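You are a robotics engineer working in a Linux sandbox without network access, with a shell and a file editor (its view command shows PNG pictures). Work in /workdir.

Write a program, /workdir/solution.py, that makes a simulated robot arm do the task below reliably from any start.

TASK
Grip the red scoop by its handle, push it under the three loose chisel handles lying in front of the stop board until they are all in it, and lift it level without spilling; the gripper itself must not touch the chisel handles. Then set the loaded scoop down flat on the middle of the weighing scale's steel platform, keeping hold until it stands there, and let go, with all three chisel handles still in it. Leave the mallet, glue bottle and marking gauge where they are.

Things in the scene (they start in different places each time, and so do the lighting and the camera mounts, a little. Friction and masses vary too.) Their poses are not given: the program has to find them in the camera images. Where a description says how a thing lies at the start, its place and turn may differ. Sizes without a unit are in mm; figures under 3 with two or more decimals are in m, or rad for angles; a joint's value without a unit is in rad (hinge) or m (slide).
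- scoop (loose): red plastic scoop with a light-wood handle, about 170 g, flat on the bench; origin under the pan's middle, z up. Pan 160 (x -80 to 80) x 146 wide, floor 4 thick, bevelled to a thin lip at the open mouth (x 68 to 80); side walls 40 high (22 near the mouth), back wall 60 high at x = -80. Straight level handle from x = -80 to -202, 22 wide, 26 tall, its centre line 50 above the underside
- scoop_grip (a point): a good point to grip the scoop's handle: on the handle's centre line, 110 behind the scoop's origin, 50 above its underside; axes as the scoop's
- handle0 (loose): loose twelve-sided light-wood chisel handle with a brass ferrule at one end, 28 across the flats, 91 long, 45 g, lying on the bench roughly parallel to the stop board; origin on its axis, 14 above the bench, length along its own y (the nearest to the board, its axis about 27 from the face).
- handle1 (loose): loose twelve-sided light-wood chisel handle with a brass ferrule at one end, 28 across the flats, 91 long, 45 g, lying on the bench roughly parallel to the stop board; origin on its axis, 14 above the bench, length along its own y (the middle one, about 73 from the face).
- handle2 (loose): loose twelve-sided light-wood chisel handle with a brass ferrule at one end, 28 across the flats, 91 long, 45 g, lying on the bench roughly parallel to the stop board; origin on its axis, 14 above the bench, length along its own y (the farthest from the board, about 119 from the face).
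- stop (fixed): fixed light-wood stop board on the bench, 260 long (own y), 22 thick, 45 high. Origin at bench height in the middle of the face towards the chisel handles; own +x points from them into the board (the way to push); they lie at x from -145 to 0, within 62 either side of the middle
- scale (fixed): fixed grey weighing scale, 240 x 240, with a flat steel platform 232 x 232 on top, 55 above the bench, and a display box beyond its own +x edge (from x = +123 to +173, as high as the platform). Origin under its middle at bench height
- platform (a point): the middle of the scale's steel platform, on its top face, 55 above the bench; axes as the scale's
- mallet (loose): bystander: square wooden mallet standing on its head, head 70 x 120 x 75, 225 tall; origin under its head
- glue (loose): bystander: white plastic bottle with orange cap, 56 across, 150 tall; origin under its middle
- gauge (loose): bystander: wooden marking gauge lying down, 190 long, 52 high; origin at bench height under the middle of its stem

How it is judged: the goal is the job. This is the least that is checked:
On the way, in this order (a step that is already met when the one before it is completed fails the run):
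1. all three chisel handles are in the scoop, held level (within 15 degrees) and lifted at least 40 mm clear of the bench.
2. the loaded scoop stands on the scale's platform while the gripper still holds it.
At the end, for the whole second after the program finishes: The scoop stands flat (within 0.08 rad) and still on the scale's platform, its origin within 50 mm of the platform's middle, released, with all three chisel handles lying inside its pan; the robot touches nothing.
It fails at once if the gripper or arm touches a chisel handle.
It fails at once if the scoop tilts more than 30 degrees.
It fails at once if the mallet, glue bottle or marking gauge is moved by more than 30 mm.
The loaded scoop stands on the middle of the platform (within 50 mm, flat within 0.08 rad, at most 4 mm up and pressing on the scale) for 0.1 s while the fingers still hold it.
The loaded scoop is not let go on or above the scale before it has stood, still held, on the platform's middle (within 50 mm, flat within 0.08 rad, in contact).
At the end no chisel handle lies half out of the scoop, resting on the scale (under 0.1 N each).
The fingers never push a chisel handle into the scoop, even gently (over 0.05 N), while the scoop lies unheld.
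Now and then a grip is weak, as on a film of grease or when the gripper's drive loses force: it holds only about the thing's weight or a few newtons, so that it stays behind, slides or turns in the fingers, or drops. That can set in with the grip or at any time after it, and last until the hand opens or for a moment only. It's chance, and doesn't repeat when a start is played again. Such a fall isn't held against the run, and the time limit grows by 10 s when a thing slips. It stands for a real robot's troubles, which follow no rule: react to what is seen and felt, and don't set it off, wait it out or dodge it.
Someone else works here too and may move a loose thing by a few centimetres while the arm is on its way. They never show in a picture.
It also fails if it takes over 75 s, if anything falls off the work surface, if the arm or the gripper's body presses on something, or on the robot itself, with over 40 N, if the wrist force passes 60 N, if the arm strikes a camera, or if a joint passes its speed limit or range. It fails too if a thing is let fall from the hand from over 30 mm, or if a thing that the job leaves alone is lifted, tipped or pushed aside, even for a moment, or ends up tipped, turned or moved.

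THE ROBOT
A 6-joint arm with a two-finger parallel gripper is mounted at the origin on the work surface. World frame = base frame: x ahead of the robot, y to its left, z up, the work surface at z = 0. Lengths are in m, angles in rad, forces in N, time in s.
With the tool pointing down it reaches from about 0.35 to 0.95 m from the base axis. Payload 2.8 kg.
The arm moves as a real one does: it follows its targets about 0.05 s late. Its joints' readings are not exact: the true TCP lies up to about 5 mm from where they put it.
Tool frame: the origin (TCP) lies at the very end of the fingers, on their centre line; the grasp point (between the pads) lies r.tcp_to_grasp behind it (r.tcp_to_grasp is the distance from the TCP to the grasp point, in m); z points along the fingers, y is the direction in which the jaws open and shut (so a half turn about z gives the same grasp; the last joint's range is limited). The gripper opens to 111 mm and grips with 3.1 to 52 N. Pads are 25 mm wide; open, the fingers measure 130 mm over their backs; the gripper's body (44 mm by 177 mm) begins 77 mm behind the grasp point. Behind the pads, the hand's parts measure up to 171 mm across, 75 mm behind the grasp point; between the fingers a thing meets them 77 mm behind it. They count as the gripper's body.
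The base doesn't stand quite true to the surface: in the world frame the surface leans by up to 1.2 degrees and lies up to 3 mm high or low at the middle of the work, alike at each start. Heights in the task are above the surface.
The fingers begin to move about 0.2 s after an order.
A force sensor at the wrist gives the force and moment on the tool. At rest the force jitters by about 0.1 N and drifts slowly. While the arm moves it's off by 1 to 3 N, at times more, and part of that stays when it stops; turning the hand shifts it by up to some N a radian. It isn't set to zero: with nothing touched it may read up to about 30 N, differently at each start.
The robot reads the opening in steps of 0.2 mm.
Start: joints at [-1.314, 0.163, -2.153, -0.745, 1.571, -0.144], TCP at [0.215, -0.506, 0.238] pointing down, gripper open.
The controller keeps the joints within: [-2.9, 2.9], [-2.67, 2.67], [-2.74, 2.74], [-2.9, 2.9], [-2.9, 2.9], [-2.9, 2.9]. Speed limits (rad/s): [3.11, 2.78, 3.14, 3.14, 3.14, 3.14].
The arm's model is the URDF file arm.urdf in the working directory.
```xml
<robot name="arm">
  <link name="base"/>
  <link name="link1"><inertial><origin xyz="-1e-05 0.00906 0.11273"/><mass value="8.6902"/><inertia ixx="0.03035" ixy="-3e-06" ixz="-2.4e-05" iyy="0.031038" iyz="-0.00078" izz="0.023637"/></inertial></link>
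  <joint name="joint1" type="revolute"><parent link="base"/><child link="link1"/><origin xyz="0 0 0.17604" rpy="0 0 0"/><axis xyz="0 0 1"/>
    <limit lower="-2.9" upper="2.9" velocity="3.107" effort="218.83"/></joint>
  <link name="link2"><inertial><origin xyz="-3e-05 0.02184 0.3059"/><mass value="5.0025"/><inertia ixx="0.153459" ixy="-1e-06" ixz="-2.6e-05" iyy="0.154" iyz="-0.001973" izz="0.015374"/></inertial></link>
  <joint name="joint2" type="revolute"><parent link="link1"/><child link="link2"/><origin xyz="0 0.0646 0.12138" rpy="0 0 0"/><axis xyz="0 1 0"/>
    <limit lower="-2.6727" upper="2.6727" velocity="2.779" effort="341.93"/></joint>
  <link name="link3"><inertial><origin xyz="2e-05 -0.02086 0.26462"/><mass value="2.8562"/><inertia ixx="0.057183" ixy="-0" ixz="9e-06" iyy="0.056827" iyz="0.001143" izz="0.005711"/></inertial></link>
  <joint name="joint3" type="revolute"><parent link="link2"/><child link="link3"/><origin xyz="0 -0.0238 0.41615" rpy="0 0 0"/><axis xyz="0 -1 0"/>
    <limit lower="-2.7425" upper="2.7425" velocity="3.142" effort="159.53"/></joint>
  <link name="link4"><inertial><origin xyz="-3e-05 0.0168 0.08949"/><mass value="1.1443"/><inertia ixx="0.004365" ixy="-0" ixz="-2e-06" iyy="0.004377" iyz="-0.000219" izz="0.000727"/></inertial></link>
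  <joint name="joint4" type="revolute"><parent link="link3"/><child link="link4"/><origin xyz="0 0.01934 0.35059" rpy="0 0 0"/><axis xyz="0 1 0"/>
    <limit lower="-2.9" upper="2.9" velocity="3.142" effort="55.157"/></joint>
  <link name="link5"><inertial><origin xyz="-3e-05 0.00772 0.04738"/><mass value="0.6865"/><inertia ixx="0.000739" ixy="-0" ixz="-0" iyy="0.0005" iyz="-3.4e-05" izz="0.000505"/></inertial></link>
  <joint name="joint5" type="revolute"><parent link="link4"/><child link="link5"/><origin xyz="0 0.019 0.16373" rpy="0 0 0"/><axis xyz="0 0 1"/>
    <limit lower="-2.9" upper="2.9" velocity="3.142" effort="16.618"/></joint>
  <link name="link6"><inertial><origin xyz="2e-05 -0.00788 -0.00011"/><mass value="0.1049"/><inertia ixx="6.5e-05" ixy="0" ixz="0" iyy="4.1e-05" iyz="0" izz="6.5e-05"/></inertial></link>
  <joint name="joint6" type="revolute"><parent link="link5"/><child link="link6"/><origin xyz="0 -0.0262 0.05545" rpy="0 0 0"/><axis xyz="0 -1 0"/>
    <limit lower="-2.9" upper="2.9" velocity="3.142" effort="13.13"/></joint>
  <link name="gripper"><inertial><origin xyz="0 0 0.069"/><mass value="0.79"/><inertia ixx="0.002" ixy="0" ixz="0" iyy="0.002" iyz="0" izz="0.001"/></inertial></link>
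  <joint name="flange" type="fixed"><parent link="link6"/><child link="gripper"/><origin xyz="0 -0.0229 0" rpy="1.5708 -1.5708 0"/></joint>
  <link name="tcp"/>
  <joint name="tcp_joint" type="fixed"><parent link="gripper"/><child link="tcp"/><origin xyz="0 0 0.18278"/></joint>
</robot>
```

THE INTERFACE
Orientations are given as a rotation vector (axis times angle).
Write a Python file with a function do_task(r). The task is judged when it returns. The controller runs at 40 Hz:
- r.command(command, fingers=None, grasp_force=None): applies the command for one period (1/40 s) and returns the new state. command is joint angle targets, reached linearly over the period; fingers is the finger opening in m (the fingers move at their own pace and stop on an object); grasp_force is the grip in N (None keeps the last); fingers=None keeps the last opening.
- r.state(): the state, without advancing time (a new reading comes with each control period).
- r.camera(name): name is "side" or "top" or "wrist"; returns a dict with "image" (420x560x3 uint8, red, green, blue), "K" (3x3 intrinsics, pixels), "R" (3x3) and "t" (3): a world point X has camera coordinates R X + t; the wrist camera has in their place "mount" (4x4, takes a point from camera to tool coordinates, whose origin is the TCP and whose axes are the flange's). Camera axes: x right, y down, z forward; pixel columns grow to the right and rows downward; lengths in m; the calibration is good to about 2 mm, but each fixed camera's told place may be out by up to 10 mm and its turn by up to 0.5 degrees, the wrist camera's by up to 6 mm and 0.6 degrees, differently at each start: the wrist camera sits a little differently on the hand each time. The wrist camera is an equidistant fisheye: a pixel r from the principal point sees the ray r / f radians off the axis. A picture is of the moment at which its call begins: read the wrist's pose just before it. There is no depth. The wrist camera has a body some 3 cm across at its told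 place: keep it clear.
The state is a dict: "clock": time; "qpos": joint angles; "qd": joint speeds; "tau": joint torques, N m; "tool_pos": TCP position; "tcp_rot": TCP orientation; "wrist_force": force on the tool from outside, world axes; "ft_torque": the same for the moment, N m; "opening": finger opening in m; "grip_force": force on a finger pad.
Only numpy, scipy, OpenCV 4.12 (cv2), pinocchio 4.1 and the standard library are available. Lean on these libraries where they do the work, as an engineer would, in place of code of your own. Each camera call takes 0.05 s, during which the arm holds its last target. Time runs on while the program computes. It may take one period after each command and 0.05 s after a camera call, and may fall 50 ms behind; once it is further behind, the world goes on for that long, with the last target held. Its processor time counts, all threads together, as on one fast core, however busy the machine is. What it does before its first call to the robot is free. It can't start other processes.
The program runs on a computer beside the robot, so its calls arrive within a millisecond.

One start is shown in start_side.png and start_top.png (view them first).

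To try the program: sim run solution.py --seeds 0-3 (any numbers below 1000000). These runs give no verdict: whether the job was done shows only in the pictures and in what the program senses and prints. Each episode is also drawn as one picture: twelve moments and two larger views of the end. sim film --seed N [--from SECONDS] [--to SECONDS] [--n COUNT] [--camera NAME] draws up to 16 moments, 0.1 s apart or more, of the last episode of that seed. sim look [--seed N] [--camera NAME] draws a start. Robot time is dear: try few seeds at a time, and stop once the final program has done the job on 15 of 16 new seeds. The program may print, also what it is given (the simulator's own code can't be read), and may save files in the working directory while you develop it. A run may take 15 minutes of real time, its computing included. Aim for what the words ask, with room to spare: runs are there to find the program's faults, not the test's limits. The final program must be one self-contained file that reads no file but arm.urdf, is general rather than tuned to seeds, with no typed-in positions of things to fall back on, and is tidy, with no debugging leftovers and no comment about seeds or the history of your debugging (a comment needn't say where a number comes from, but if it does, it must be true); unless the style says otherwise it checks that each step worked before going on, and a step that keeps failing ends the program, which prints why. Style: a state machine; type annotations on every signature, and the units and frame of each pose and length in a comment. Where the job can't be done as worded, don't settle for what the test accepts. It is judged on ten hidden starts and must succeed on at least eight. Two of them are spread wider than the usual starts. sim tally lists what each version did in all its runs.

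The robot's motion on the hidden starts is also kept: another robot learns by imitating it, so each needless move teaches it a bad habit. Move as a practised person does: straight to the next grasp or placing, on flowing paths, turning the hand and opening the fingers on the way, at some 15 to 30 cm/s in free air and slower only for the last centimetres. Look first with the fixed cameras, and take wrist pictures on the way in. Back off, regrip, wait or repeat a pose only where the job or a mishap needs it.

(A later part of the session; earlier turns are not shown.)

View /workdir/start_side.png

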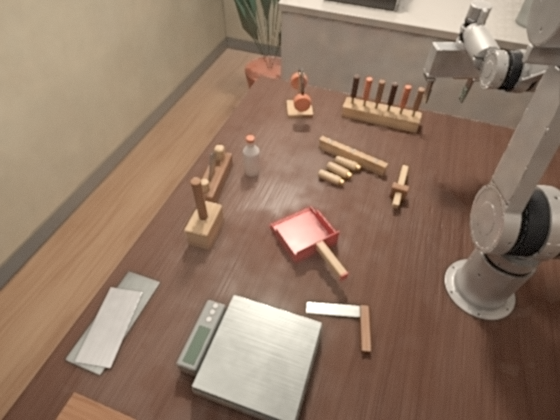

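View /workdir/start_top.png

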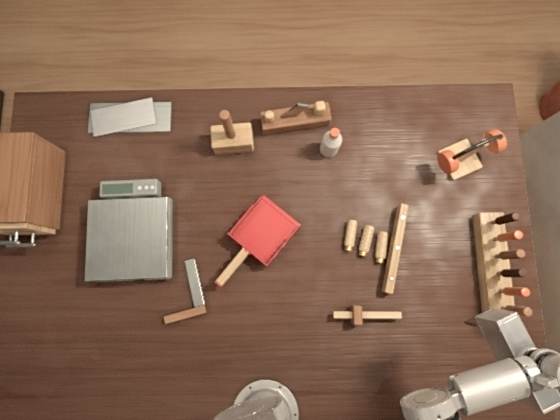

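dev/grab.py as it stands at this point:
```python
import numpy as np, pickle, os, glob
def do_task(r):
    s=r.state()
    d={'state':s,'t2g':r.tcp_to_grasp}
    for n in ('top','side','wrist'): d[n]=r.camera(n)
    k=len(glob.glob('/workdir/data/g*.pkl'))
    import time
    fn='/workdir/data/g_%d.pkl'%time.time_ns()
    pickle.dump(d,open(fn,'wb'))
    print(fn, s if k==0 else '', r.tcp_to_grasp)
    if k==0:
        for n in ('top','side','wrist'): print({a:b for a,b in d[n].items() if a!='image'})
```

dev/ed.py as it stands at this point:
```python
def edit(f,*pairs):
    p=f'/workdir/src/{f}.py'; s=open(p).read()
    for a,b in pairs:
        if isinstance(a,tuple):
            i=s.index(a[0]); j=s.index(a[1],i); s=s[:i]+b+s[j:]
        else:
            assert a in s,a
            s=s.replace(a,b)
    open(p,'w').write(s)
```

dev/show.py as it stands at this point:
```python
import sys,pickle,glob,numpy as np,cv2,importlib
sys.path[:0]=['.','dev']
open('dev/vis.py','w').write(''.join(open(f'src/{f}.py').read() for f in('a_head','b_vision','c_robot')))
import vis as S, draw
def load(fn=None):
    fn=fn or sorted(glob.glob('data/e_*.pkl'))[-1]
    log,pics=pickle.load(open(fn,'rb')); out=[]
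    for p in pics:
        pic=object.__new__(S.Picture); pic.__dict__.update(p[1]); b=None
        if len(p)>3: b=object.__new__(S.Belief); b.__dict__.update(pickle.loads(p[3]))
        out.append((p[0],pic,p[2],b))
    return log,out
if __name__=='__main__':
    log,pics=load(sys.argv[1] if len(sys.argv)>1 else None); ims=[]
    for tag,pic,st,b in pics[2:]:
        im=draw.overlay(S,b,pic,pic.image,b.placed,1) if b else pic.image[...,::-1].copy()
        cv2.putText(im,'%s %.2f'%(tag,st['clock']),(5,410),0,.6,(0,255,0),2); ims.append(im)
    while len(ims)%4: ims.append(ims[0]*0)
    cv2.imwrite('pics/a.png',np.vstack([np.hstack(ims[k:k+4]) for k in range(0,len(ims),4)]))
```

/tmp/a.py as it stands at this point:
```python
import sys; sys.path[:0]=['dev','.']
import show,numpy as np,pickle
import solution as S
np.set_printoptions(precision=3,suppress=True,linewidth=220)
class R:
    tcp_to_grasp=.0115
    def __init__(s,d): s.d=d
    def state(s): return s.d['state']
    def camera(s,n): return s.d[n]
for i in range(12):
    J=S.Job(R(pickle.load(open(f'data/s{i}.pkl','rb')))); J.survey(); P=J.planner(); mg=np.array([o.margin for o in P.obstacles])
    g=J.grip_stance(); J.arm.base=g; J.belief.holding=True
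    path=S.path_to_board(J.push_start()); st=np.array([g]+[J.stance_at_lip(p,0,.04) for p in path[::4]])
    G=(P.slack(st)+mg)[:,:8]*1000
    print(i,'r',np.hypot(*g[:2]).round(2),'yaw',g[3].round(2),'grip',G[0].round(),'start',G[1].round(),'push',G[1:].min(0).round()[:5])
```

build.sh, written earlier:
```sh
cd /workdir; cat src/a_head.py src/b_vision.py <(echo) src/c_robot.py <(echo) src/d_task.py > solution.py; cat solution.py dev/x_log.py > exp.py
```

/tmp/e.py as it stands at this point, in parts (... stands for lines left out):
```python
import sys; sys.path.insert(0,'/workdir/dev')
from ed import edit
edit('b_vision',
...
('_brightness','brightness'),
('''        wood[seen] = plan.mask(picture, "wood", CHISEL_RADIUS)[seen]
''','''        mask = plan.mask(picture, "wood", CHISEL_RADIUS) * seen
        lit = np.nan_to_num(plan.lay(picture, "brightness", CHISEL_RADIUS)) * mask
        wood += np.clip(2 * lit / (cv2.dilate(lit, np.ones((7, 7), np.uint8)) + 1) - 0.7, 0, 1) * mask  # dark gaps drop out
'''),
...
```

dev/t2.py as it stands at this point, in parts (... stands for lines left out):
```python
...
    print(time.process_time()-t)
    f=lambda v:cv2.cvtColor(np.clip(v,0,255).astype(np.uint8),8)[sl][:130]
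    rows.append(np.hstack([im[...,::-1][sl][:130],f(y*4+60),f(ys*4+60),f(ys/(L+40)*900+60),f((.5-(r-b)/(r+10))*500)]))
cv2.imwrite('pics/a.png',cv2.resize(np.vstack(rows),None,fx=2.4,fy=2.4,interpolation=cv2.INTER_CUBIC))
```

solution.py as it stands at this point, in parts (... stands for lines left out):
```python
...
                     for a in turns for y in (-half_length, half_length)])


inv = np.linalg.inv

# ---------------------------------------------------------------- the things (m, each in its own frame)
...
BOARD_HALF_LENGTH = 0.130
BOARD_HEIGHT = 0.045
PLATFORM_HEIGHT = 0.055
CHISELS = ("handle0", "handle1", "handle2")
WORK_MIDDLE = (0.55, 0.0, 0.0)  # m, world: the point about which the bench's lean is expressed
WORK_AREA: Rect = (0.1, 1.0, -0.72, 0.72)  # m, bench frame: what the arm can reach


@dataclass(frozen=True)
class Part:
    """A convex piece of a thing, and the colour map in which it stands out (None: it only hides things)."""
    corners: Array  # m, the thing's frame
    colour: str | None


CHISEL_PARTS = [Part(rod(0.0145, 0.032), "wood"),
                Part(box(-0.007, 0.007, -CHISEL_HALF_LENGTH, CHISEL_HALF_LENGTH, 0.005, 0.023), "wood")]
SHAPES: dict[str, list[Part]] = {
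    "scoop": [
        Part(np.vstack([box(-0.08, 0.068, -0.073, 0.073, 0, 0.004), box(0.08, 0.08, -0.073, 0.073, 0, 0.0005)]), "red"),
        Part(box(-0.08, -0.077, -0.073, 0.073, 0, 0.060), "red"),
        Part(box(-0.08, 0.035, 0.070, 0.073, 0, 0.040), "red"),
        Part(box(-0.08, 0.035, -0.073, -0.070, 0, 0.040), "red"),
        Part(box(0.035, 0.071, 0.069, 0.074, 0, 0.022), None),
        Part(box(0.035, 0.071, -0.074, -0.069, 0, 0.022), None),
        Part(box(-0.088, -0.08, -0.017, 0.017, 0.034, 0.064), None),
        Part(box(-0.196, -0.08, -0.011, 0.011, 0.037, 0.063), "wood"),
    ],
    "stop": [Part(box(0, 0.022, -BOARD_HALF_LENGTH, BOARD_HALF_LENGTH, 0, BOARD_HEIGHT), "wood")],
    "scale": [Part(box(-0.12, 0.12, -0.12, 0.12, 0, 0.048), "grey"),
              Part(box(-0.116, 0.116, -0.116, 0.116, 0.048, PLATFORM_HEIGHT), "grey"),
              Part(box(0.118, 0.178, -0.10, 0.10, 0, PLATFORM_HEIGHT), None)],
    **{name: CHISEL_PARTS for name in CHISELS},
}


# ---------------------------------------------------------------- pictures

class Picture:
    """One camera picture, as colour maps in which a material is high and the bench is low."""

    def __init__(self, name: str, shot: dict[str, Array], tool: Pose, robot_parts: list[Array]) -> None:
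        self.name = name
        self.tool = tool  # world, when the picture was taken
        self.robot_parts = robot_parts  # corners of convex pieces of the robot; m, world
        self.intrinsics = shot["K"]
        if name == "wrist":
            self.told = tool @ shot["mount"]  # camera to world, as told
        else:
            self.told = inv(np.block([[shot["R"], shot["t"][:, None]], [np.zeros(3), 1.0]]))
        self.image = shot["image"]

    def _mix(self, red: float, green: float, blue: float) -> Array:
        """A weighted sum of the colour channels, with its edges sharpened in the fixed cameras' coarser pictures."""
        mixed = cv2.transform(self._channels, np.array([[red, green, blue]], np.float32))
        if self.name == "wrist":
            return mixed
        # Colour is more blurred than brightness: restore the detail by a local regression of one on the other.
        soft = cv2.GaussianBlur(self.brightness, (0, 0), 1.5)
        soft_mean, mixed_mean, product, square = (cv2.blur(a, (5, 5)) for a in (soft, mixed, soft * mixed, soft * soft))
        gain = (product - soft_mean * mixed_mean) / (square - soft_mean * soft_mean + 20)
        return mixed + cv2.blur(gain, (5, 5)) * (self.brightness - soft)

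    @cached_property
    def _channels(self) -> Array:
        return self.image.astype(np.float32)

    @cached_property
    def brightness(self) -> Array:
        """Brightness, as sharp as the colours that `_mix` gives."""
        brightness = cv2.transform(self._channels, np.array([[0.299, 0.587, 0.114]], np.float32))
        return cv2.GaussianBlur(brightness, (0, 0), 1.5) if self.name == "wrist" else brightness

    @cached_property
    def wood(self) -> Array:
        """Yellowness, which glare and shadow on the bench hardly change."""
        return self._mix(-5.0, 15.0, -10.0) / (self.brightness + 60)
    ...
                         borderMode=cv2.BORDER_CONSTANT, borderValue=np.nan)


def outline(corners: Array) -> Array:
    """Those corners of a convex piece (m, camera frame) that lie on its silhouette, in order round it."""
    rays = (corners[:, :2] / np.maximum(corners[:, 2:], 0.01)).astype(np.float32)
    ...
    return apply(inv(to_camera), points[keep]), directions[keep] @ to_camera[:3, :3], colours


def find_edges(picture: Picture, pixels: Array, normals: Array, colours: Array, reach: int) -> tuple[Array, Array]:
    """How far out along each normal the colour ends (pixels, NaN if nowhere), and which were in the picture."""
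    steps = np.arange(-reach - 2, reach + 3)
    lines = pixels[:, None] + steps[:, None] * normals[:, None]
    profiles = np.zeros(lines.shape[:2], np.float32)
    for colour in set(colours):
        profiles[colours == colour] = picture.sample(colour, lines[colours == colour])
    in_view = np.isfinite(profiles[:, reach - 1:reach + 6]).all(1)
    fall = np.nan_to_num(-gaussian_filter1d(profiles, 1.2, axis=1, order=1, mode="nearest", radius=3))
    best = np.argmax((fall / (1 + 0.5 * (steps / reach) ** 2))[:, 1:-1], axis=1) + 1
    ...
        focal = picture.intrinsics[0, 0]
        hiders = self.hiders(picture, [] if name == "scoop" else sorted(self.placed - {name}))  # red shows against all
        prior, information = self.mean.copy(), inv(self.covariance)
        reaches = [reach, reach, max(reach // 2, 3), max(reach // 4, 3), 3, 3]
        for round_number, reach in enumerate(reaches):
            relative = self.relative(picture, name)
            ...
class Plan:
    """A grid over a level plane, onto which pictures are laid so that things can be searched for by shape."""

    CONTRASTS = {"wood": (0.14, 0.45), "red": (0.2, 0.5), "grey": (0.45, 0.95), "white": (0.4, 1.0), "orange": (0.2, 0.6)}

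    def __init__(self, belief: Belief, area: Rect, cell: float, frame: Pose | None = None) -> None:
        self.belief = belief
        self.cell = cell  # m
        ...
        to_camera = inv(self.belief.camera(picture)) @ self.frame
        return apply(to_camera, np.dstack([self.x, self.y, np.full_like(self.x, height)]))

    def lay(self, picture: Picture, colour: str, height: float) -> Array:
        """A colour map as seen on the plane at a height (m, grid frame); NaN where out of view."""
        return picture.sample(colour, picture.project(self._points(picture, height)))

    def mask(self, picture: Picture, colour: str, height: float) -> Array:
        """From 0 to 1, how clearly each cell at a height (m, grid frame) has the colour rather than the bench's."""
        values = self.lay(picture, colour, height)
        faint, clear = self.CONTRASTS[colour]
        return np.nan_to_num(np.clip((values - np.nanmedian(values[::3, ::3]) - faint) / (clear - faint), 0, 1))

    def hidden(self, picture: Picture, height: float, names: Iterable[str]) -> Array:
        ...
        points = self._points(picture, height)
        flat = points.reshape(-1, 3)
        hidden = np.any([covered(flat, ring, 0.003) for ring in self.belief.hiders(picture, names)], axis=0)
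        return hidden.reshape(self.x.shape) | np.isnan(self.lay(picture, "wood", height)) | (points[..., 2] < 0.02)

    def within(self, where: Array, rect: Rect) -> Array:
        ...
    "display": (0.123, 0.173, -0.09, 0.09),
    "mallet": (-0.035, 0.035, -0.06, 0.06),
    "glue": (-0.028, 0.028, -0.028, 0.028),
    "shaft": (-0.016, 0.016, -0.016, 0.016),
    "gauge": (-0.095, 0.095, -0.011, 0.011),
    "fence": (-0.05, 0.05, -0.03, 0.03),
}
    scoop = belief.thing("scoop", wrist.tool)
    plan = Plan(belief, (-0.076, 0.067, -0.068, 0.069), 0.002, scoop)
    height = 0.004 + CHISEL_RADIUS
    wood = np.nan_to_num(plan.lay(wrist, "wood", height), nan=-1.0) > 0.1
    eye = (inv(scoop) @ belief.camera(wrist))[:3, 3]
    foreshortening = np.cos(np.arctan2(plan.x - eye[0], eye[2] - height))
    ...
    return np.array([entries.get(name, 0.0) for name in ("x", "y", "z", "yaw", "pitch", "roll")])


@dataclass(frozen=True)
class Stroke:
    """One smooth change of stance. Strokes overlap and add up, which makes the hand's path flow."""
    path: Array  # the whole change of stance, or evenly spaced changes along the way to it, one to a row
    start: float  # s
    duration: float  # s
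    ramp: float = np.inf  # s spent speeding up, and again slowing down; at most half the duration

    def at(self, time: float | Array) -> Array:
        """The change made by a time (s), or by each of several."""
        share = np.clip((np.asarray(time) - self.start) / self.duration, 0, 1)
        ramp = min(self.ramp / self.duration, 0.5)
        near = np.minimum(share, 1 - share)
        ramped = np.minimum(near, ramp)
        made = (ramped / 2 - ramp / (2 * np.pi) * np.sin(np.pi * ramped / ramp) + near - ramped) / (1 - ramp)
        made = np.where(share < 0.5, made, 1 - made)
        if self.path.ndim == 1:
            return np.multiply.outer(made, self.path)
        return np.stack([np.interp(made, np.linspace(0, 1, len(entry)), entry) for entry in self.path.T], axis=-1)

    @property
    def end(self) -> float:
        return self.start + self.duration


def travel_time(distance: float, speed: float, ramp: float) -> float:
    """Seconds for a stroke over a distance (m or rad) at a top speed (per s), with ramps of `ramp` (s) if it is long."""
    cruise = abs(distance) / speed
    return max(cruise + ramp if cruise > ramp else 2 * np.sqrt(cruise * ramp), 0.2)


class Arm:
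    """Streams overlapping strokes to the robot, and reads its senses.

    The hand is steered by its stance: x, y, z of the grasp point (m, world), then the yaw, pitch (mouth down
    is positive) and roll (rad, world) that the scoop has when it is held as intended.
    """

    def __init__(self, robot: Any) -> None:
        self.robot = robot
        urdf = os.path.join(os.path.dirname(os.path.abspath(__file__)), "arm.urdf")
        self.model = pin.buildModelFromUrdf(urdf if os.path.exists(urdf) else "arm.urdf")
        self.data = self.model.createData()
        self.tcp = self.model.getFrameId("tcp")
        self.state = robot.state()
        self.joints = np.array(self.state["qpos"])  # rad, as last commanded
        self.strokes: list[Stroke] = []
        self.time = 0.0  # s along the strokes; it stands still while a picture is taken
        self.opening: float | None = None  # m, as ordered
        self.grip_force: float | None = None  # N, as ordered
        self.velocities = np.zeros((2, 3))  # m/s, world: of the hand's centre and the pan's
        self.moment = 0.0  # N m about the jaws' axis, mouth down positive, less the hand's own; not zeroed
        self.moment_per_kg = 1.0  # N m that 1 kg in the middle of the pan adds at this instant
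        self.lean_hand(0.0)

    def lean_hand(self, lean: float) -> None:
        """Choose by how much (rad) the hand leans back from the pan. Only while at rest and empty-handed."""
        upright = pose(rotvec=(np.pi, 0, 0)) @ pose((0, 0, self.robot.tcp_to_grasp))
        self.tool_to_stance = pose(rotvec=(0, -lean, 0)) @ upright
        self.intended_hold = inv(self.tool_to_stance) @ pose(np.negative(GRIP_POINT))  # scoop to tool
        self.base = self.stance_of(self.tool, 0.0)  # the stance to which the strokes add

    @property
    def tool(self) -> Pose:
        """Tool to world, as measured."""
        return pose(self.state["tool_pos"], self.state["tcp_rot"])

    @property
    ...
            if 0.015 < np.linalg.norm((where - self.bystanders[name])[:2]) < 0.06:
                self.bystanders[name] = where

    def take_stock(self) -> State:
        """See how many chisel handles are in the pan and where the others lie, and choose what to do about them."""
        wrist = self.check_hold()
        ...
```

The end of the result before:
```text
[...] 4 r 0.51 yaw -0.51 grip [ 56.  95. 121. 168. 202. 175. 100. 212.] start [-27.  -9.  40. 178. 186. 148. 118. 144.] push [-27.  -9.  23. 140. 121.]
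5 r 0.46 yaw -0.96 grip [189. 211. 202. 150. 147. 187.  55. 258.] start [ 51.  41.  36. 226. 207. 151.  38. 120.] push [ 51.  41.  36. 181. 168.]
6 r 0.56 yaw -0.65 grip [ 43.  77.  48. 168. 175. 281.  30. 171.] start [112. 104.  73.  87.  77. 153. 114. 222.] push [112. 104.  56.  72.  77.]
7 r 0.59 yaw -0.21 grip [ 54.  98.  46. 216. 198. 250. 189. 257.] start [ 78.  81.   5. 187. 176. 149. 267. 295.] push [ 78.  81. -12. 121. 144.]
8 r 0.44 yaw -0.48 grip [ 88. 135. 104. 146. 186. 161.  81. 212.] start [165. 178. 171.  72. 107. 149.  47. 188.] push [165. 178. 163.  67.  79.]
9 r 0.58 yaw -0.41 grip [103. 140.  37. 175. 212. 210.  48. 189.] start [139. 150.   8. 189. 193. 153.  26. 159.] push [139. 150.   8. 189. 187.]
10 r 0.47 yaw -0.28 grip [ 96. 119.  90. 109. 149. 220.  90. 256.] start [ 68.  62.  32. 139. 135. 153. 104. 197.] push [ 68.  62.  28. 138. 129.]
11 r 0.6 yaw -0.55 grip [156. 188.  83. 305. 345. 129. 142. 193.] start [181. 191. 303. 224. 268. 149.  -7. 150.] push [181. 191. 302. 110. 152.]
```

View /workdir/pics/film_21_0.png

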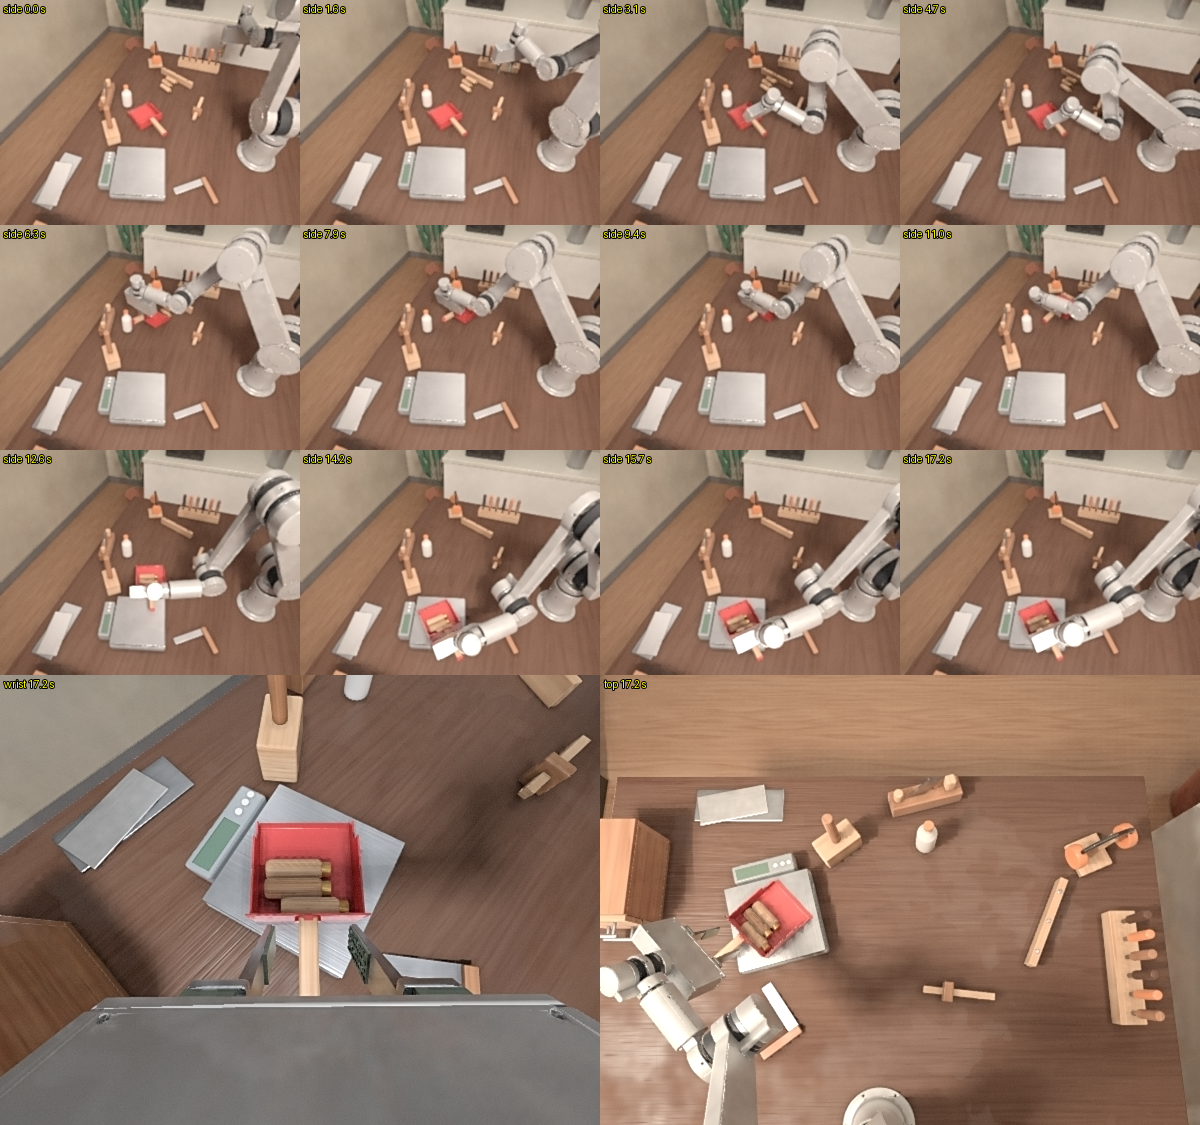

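```bash
cd /workdir; sim run dev/grab.py --seeds 12-39 > /tmp/g.txt; python - <<'E'
import re,os
t=open('/tmp/g.txt').read()
for s,f in re.findall(r'seed (\d+): ran.*?(/workdir/data/g_\d+\.pkl)',t,re.S): os.rename(f,f'/workdir/data/s{s}.pkl')
E
cat > /tmp/e.py <<'E'
import sys; sys.path.insert(0,'/workdir/dev')
from ed import edit
edit('a_head',('''inv = np.linalg.inv''','''def post(radius: float, z0: float, z1: float) -> Array:
    """Corners of an upright twelve-sided post about the z axis (m)."""
    return np.array([(radius * np.cos(a), radius * np.sin(a), z) for a in np.arange(12) * np.pi / 6 for z in (z0, z1)])


inv = np.linalg.inv'''))
edit('b_vision',
('box(-0.08, 0.068, -0.073, 0.073, 0, 0.004)','box(-0.075, 0.068, -0.073, 0.073, 0, 0.004)'),
('box(-0.08, 0.035, 0.070, 0.073, 0, 0.040)','box(-0.077, 0.035, 0.070, 0.073, 0.004, 0.040)'),
('box(-0.08, 0.035, -0.073, -0.070, 0, 0.040)','box(-0.077, 0.035, -0.073, -0.070, 0.004, 0.040)'),
('''    **{name: CHISEL_PARTS''','''    "mallet": [Part(box(-0.035, 0.035, -0.06, 0.06, 0, 0.075), "wood"), Part(post(0.017, 0.075, 0.225), None)],
    "glue": [Part(post(0.0285, 0, 0.10), "white"), Part(np.vstack([post(0.028, 0.10, 0.10), post(0.015, 0.13, 0.15)]), None)],
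    "gauge": [Part(box(-0.095, 0.095, -0.01, 0.01, 0.016, 0.036), "wood")],
    **{name: CHISEL_PARTS'''),
('CHISELS = ("handle0", "handle1", "handle2")\n','CHISELS = ("handle0", "handle1", "handle2")\nBYSTANDERS = ("mallet", "glue", "gauge")\n'),
(('class Picture:','def outline'),'''@dataclass(frozen=True)
class Colour:
    """How to tell a material from the bench: a mix of red, green and blue, divided by the brightness plus a floor."""
    mix: tuple[float, float, float]
    floor: float
    faint: float  # excess over the bench's value at which the material begins to show
    clear: float  # and at which it is certain


COLOURS = {
    "wood": Colour((-5.0, 15.0, -10.0), 60, 0.14, 0.45),  # yellowness, which glare on the bench hardly changes
    "red": Colour((1.25, -3.75, 2.5), 20, 0.2, 0.5),
    "grey": Colour((-4.0, 0.0, 4.0), 30, 0.45, 0.95),
    "white": Colour((-4.0, 0.0, 4.0), 30, 0.2, 0.5),
    "orange": Colour((3.0, 0.0, -3.0), 60, 0.1, 0.4),
}


class Picture:
    """One camera picture, with the hand's pose at that moment."""

    def __init__(self, name: str, shot: dict[str, Array], tool: Pose, robot_parts: list[Array]) -> None:
        self.name = name
        self.tool = tool  # world
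        self.robot_parts = robot_parts  # corners of convex pieces of the robot; m, world
        self.intrinsics = shot["K"]
        if name == "wrist":
            self.told = tool @ shot["mount"]  # camera to world, as told
        else:
            self.told = inv(np.block([[shot["R"], shot["t"][:, None]], [np.zeros(3), 1.0]]))
        self.image = shot["image"]

    @cached_property
    def _layers(self) -> Array:
        """Red, green, blue and brightness, all equally sharp: the camera blurs colour more than brightness."""
        colours = self.image.astype(np.float32)
        brightness = cv2.cvtColor(colours, cv2.COLOR_RGB2GRAY)
        soft = cv2.GaussianBlur(brightness, (0, 0), 1.5)
        if self.name == "wrist":
            return cv2.merge([colours, soft])
        # Things are small in the fixed pictures, so restore the colour's detail by a local regression on brightness.
        soft_mean = cv2.blur(soft, (5, 5))
        variance = cv2.blur(soft * soft, (5, 5)) - soft_mean * soft_mean + 20
        layers = []
        for channel in cv2.split(colours):
            tint = channel - brightness
            gain = (cv2.blur(soft * tint, (5, 5)) - soft_mean * cv2.blur(tint, (5, 5))) / variance
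            layers.append(channel + cv2.blur(gain, (5, 5)) * (brightness - soft))
        return cv2.merge([*layers, brightness])

    def project(self, points: Array) -> Array:
        """Pixels of points given in the camera's frame (m)."""
        if self.name == "wrist":
            off_axis = np.maximum(np.hypot(points[..., 0], points[..., 1]), 1e-9)
            scale = np.arctan2(off_axis, points[..., 2]) / off_axis
        else:
            scale = 1 / points[..., 2]
        return points[..., :2] * (scale * self.intrinsics[0, 0])[..., None] + self.intrinsics[:2, 2]

    def sample(self, colour: str, pixels: Array) -> tuple[Array, Array]:
        """A colour's mix, and what to divide it by to discount the light, at a grid of pixels; NaN outside the picture."""
        values = cv2.remap(self._layers, pixels.astype(np.float32), None, cv2.INTER_LINEAR,
                           borderMode=cv2.BORDER_CONSTANT, borderValue=(np.nan,) * 4)
        return values[..., :3] @ np.float32(COLOURS[colour].mix), values[..., 3] + COLOURS[colour].floor


'''),
('''        profiles[colours == colour] = picture.sample(colour, lines[colours == colour])
''','''        mix, light = picture.sample(colour, lines[colours == colour])
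        if reach <= CLOSE_REACH:  # dividing point by point would shift the edge towards its darker side
            profiles[colours == colour] = mix / light[:, [reach + 2]]
        else:  # but over a long line it keeps shadows from passing for edges
            profiles[colours == colour] = np.minimum(mix / light, 0.6 if colour == "red" else np.inf)
'''),
('def find_edges','CLOSE_REACH = 4  # pixels\n\n\ndef find_edges'),
('reaches = [reach, reach, max(reach // 2, 3), max(reach // 4, 3), 3, 3]','close = min(reach, CLOSE_REACH)\n        reaches = [reach, reach, max(reach // 2, close), max(reach // 4, close), close, close]'),
('''    CONTRASTS = {"wood": (0.14, 0.45), "red": (0.2, 0.5), "grey": (0.45, 0.95), "white": (0.4, 1.0), "orange": (0.2, 0.6)}

''',''),
('''    def lay(self, picture: Picture, colour: str, height: float) -> Array:
        """A colour map as seen on the plane at a height (m, grid frame); NaN where out of view."""''','''    def lay(self, picture: Picture, colour: str, height: float) -> tuple[Array, Array]:
        """A colour's mix and the light (see Picture.sample) on the plane at a height (m, grid frame)."""'''),
('''        values = self.lay(picture, colour, height)
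        faint, clear = self.CONTRASTS[colour]
''','''        values = np.divide(*self.lay(picture, colour, height))
        faint, clear = COLOURS[colour].faint, COLOURS[colour].clear
'''),
('np.isnan(self.lay(picture, "wood", height))','np.isnan(self.lay(picture, "wood", height)[0])'),
('np.nan_to_num(plan.lay(picture, "brightness", CHISEL_RADIUS)) * mask','np.nan_to_num(plan.lay(picture, "wood", CHISEL_RADIUS)[1] - COLOURS["wood"].floor) * mask'),
('np.nan_to_num(plan.lay(wrist, "wood", height), nan=-1.0)','np.nan_to_num(np.divide(*plan.lay(wrist, "wood", height)), nan=-1.0)'),
('''    "shaft": (-0.016, 0.016, -0.016, 0.016),
''',''),
)
E
python /tmp/e.py; bash dev/build.sh
cat > /tmp/a.py <<'E'
import sys; sys.path.insert(0,'dev')
import show,draw,numpy as np,cv2,copy,pickle
import solution as S
np.set_printoptions(precision=1,suppress=True,linewidth=220)
class R:
    tcp_to_grasp=.0115
    def __init__(s,d): s.d=d
    def state(s): return s.d['state']
    def camera(s,n): return s.d[n]
F={0:'1799219523880464447',2:'1799219565503859967',3:'1799219532485902880'}
ims=[]
for k,v in F.items():
    log,pics=show.load(f'data/e_{v}.pkl'); pics=[(t,p) for t,p,_,_ in pics]
    for t,p in pics: p.__class__=S.Picture
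    J=S.Job(R(pickle.load(open(f'data/s{k}.pkl','rb')))); J.survey(); b=J.belief
    top,side=J.look('top'),J.look('side')
    for n,w in J.bystanders.items(): b.forget(n,w,(.01,.01,.2)); print(n,b.fit(top,n,5,.5),b.fit(side,n,5,.5),end=' ')
    print()
    for t,p in pics[2:]:
        if p.name!='wrist': continue
        b.forget('shake')
        if t=='reach':
            print(t,b.fit(p,'stop',18),J.locate_scoop(p),[b.fit(p,n,8,.5) for n in ('mallet','glue','gauge')+S.CHISELS],b['bench']*1e3,b['wrist']*1e3)
            ims.append(draw.overlay(S,b,p,p.image,b.placed,2)[:640])
        elif t in('take_stock','line_up','lift','carry','set_down'):
            if not b.holding: b.holding=True; b.forget('held')
            b.loosen('held',S.SLIP_SPREAD); print(t,b.fit(p,'scoop',12,.6),b['held']*1e3,b['bench']*1e3,b['wrist']*1e3)
cv2.imwrite('pics/a.png',np.vstack([np.hstack(ims[k:k+2]) for k in range(0,9,3)]))
E
python /tmp/a.py
```

View /workdir/pics/a.png

```text
mallet True True glue False True gauge True True 
reach True True [True, True, False, True, True, True] [ 0.3  1.2 -2.6] [-3.9 -1.4  3.1  2.   2.   0.1]
reach True True [True, True, True, True, True, True] [ 0.5  0.9 -5.2] [-4.  -1.7  3.1 -0.1  0.1  0.9]
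reach False True [True, True, False, True, True, False] [ 0.8 -1.1 -5.1] [-4.  -1.8  3.2  0.5 -1.9  2.1]
take_stock True [ 2.8  0.1  0.4  0.5 -5.6 -0.7] [ 1.  -1.7 -5.4] [-1.5 -1.5  2.9  1.1 -1.8  1.2]
line_up True [ 2.8  0.1  0.5  0.6 -5.4 -1.1] [ 1.1 -1.8 -5.5] [-1.2 -1.4  2.9  1.2 -1.8  0.8]
lift True [ 2.2  0.1 -0.5  0.8 49.  -0.5] [ 1.1 -2.  -5.2] [-1.  -1.4  2.9  1.1 -1.4  1.3]
carry True [ 2.1  0.1 -0.6  1.  65.2 -0.1] [ 1.  -2.1 -4.9] [-0.9 -1.4  2.9  1.  -1.   1.7]
set_down True [ 2.3  0.1 -0.4  1.2 59.1  0.1] [ 1.  -2.2 -4.7] [-0.9 -1.4  2.9  0.9 -0.7  1.8]
mallet True True glue False True gauge True True 
reach True True [True, True, True, True, True, True] [-0.4 -1.7 -3.2] [-3.9 -2.5  0.7  2.9 -7.  -2.2]
reach True True [True, False, True, True, True, True] [-0.5 -4.5 -7.9] [-4.4 -4.   0.5 -0.7 -7.  -5.2]
reach True True [True, True, False, True, True, True] [-0.1 -5.3 -9. ] [-4.6 -4.2  0.6 -1.2 -8.4 -5.7]
take_stock True [ 5.3  0.1  1.6  0.6 -9.9  1.4] [-0.1 -5.8 -8.8] [-0.2 -3.9  0.5 -0.9 -7.8 -4.7]
take_stock True [  5.4   0.1   0.8   0.9 -12.    1.2] [-0.1 -5.9 -8.8] [ 0.2 -3.8  0.5 -0.9 -7.6 -4.9]
line_up True [  5.    0.1   0.4   1.  -11.7   1.3] [-0.1 -6.  -8.6] [ 0.4 -3.8  0.5 -0.9 -7.4 -4.9]
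lift True [ 4.8  0.1 -0.   1.1 48.7  1.2] [-0.1 -6.  -8.6] [ 0.4 -3.8  0.5 -0.9 -7.4 -5. ]
carry True [ 4.8  0.1  0.2  1.2 59.6  1.2] [-0.1 -6.1 -8.6] [ 0.5 -3.8  0.4 -0.9 -7.3 -5. ]
set_down True [ 4.9  0.1  0.2  1.2 52.8  1.2] [-0.1 -6.1 -8.6] [ 0.5 -3.8  0.4 -0.9 -7.3 -5.1]
set_down True [ 4.9  0.1  0.2  1.3 52.9  1.2] [-0.1 -6.1 -8.5] [ 0.5 -3.8  0.4 -0.9 -7.2 -5.1]
set_down True [ 5.1  0.1  0.3  1.4 54.2  1.2] [-0.1 -6.1 -8.4] [ 0.5 -3.8  0.4 -0.9 -7.1 -5.1]
set_down True [ 5.4  0.1  0.5  1.5 56.4  1.2] [-0.1 -6.2 -8.4] [ 0.5 -3.8  0.4 -0.9 -7.  -5.1]
set_down True [ 5.1  0.1  0.4  1.5 54.5  1.1] [-0.  -6.2 -8.3] [ 0.5 -3.8  0.4 -1.  -7.  -5.2]
set_down True [ 4.8  0.1  0.2  1.6 53.1  1.1] [-0.  -6.2 -8.3] [ 0.5 -3.8  0.4 -1.  -7.  -5.2]
mallet True True glue False True gauge True True 
reach True True [False, False, True, True, True, True] [  0.7 -15.1  -1.2] [-1.3 -3.   2.   1.8 -1.  -0.7]
reach True False [True, True, True, True, True, True] [  1.1 -11.4  -3.3] [-2.  -2.5  3.   2.8  1.4 -1.6]
reach True True [True, False, False, True, True, True] [ 1.7 -9.7 -4.2] [-1.9 -2.   3.4  3.1  0.1 -1.7]
take_stock True [1.1 0.1 2.5 0.5 2.8 1.2] [  1.6 -10.   -3.7] [ 0.2 -1.8  3.5  3.1  0.8 -0.5]
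line_up True [0.7 0.1 2.4 0.8 2.1 1.7] [  1.6 -10.2  -3.4] [ 0.3 -1.8  3.5  2.9  1.3 -0. ]
lift True [ 0.8  0.1  2.5  0.9 25.6  1.6] [  1.6 -10.2  -3.3] [ 0.3 -1.8  3.5  2.9  1.4 -0.1]
carry True [ 0.8  0.1  2.1  0.9 24.3  1.6] [  1.6 -10.2  -3.4] [ 0.3 -1.8  3.5  2.9  1.3 -0. ]
set_down False [ 0.8  0.1  2.1  0.9 24.3  1.6] [  1.6 -10.2  -3.4] [ 0.3 -1.8  3.5  2.9  1.3 -0. ]
set_down True [ 0.9  0.1  1.9  1.  21.6  1.7] [  1.6 -10.2  -3.2] [ 0.3 -1.8  3.5  2.9  1.5 -0. ]
set_down True [ 0.9  0.1  1.9  1.1 22.4  1.7] [  1.6 -10.3  -3.1] [ 0.2 -1.8  3.5  2.8  1.7  0. ]
set_down True [ 1.   0.1  1.9  1.3 22.4  1.7] [  1.6 -10.4  -3. ] [ 0.2 -1.8  3.5  2.8  1.9  0. ]
set_down True [ 0.9  0.1  2.   1.3 21.7  1.7] [  1.6 -10.4  -2.9] [ 0.2 -1.8  3.5  2.7  2.   0. ]
set_down True [ 0.9  0.1  2.   1.4 22.7  1.7] [  1.6 -10.5  -2.9] [ 0.2 -1.8  3.4  2.7  2.1  0. ]
```

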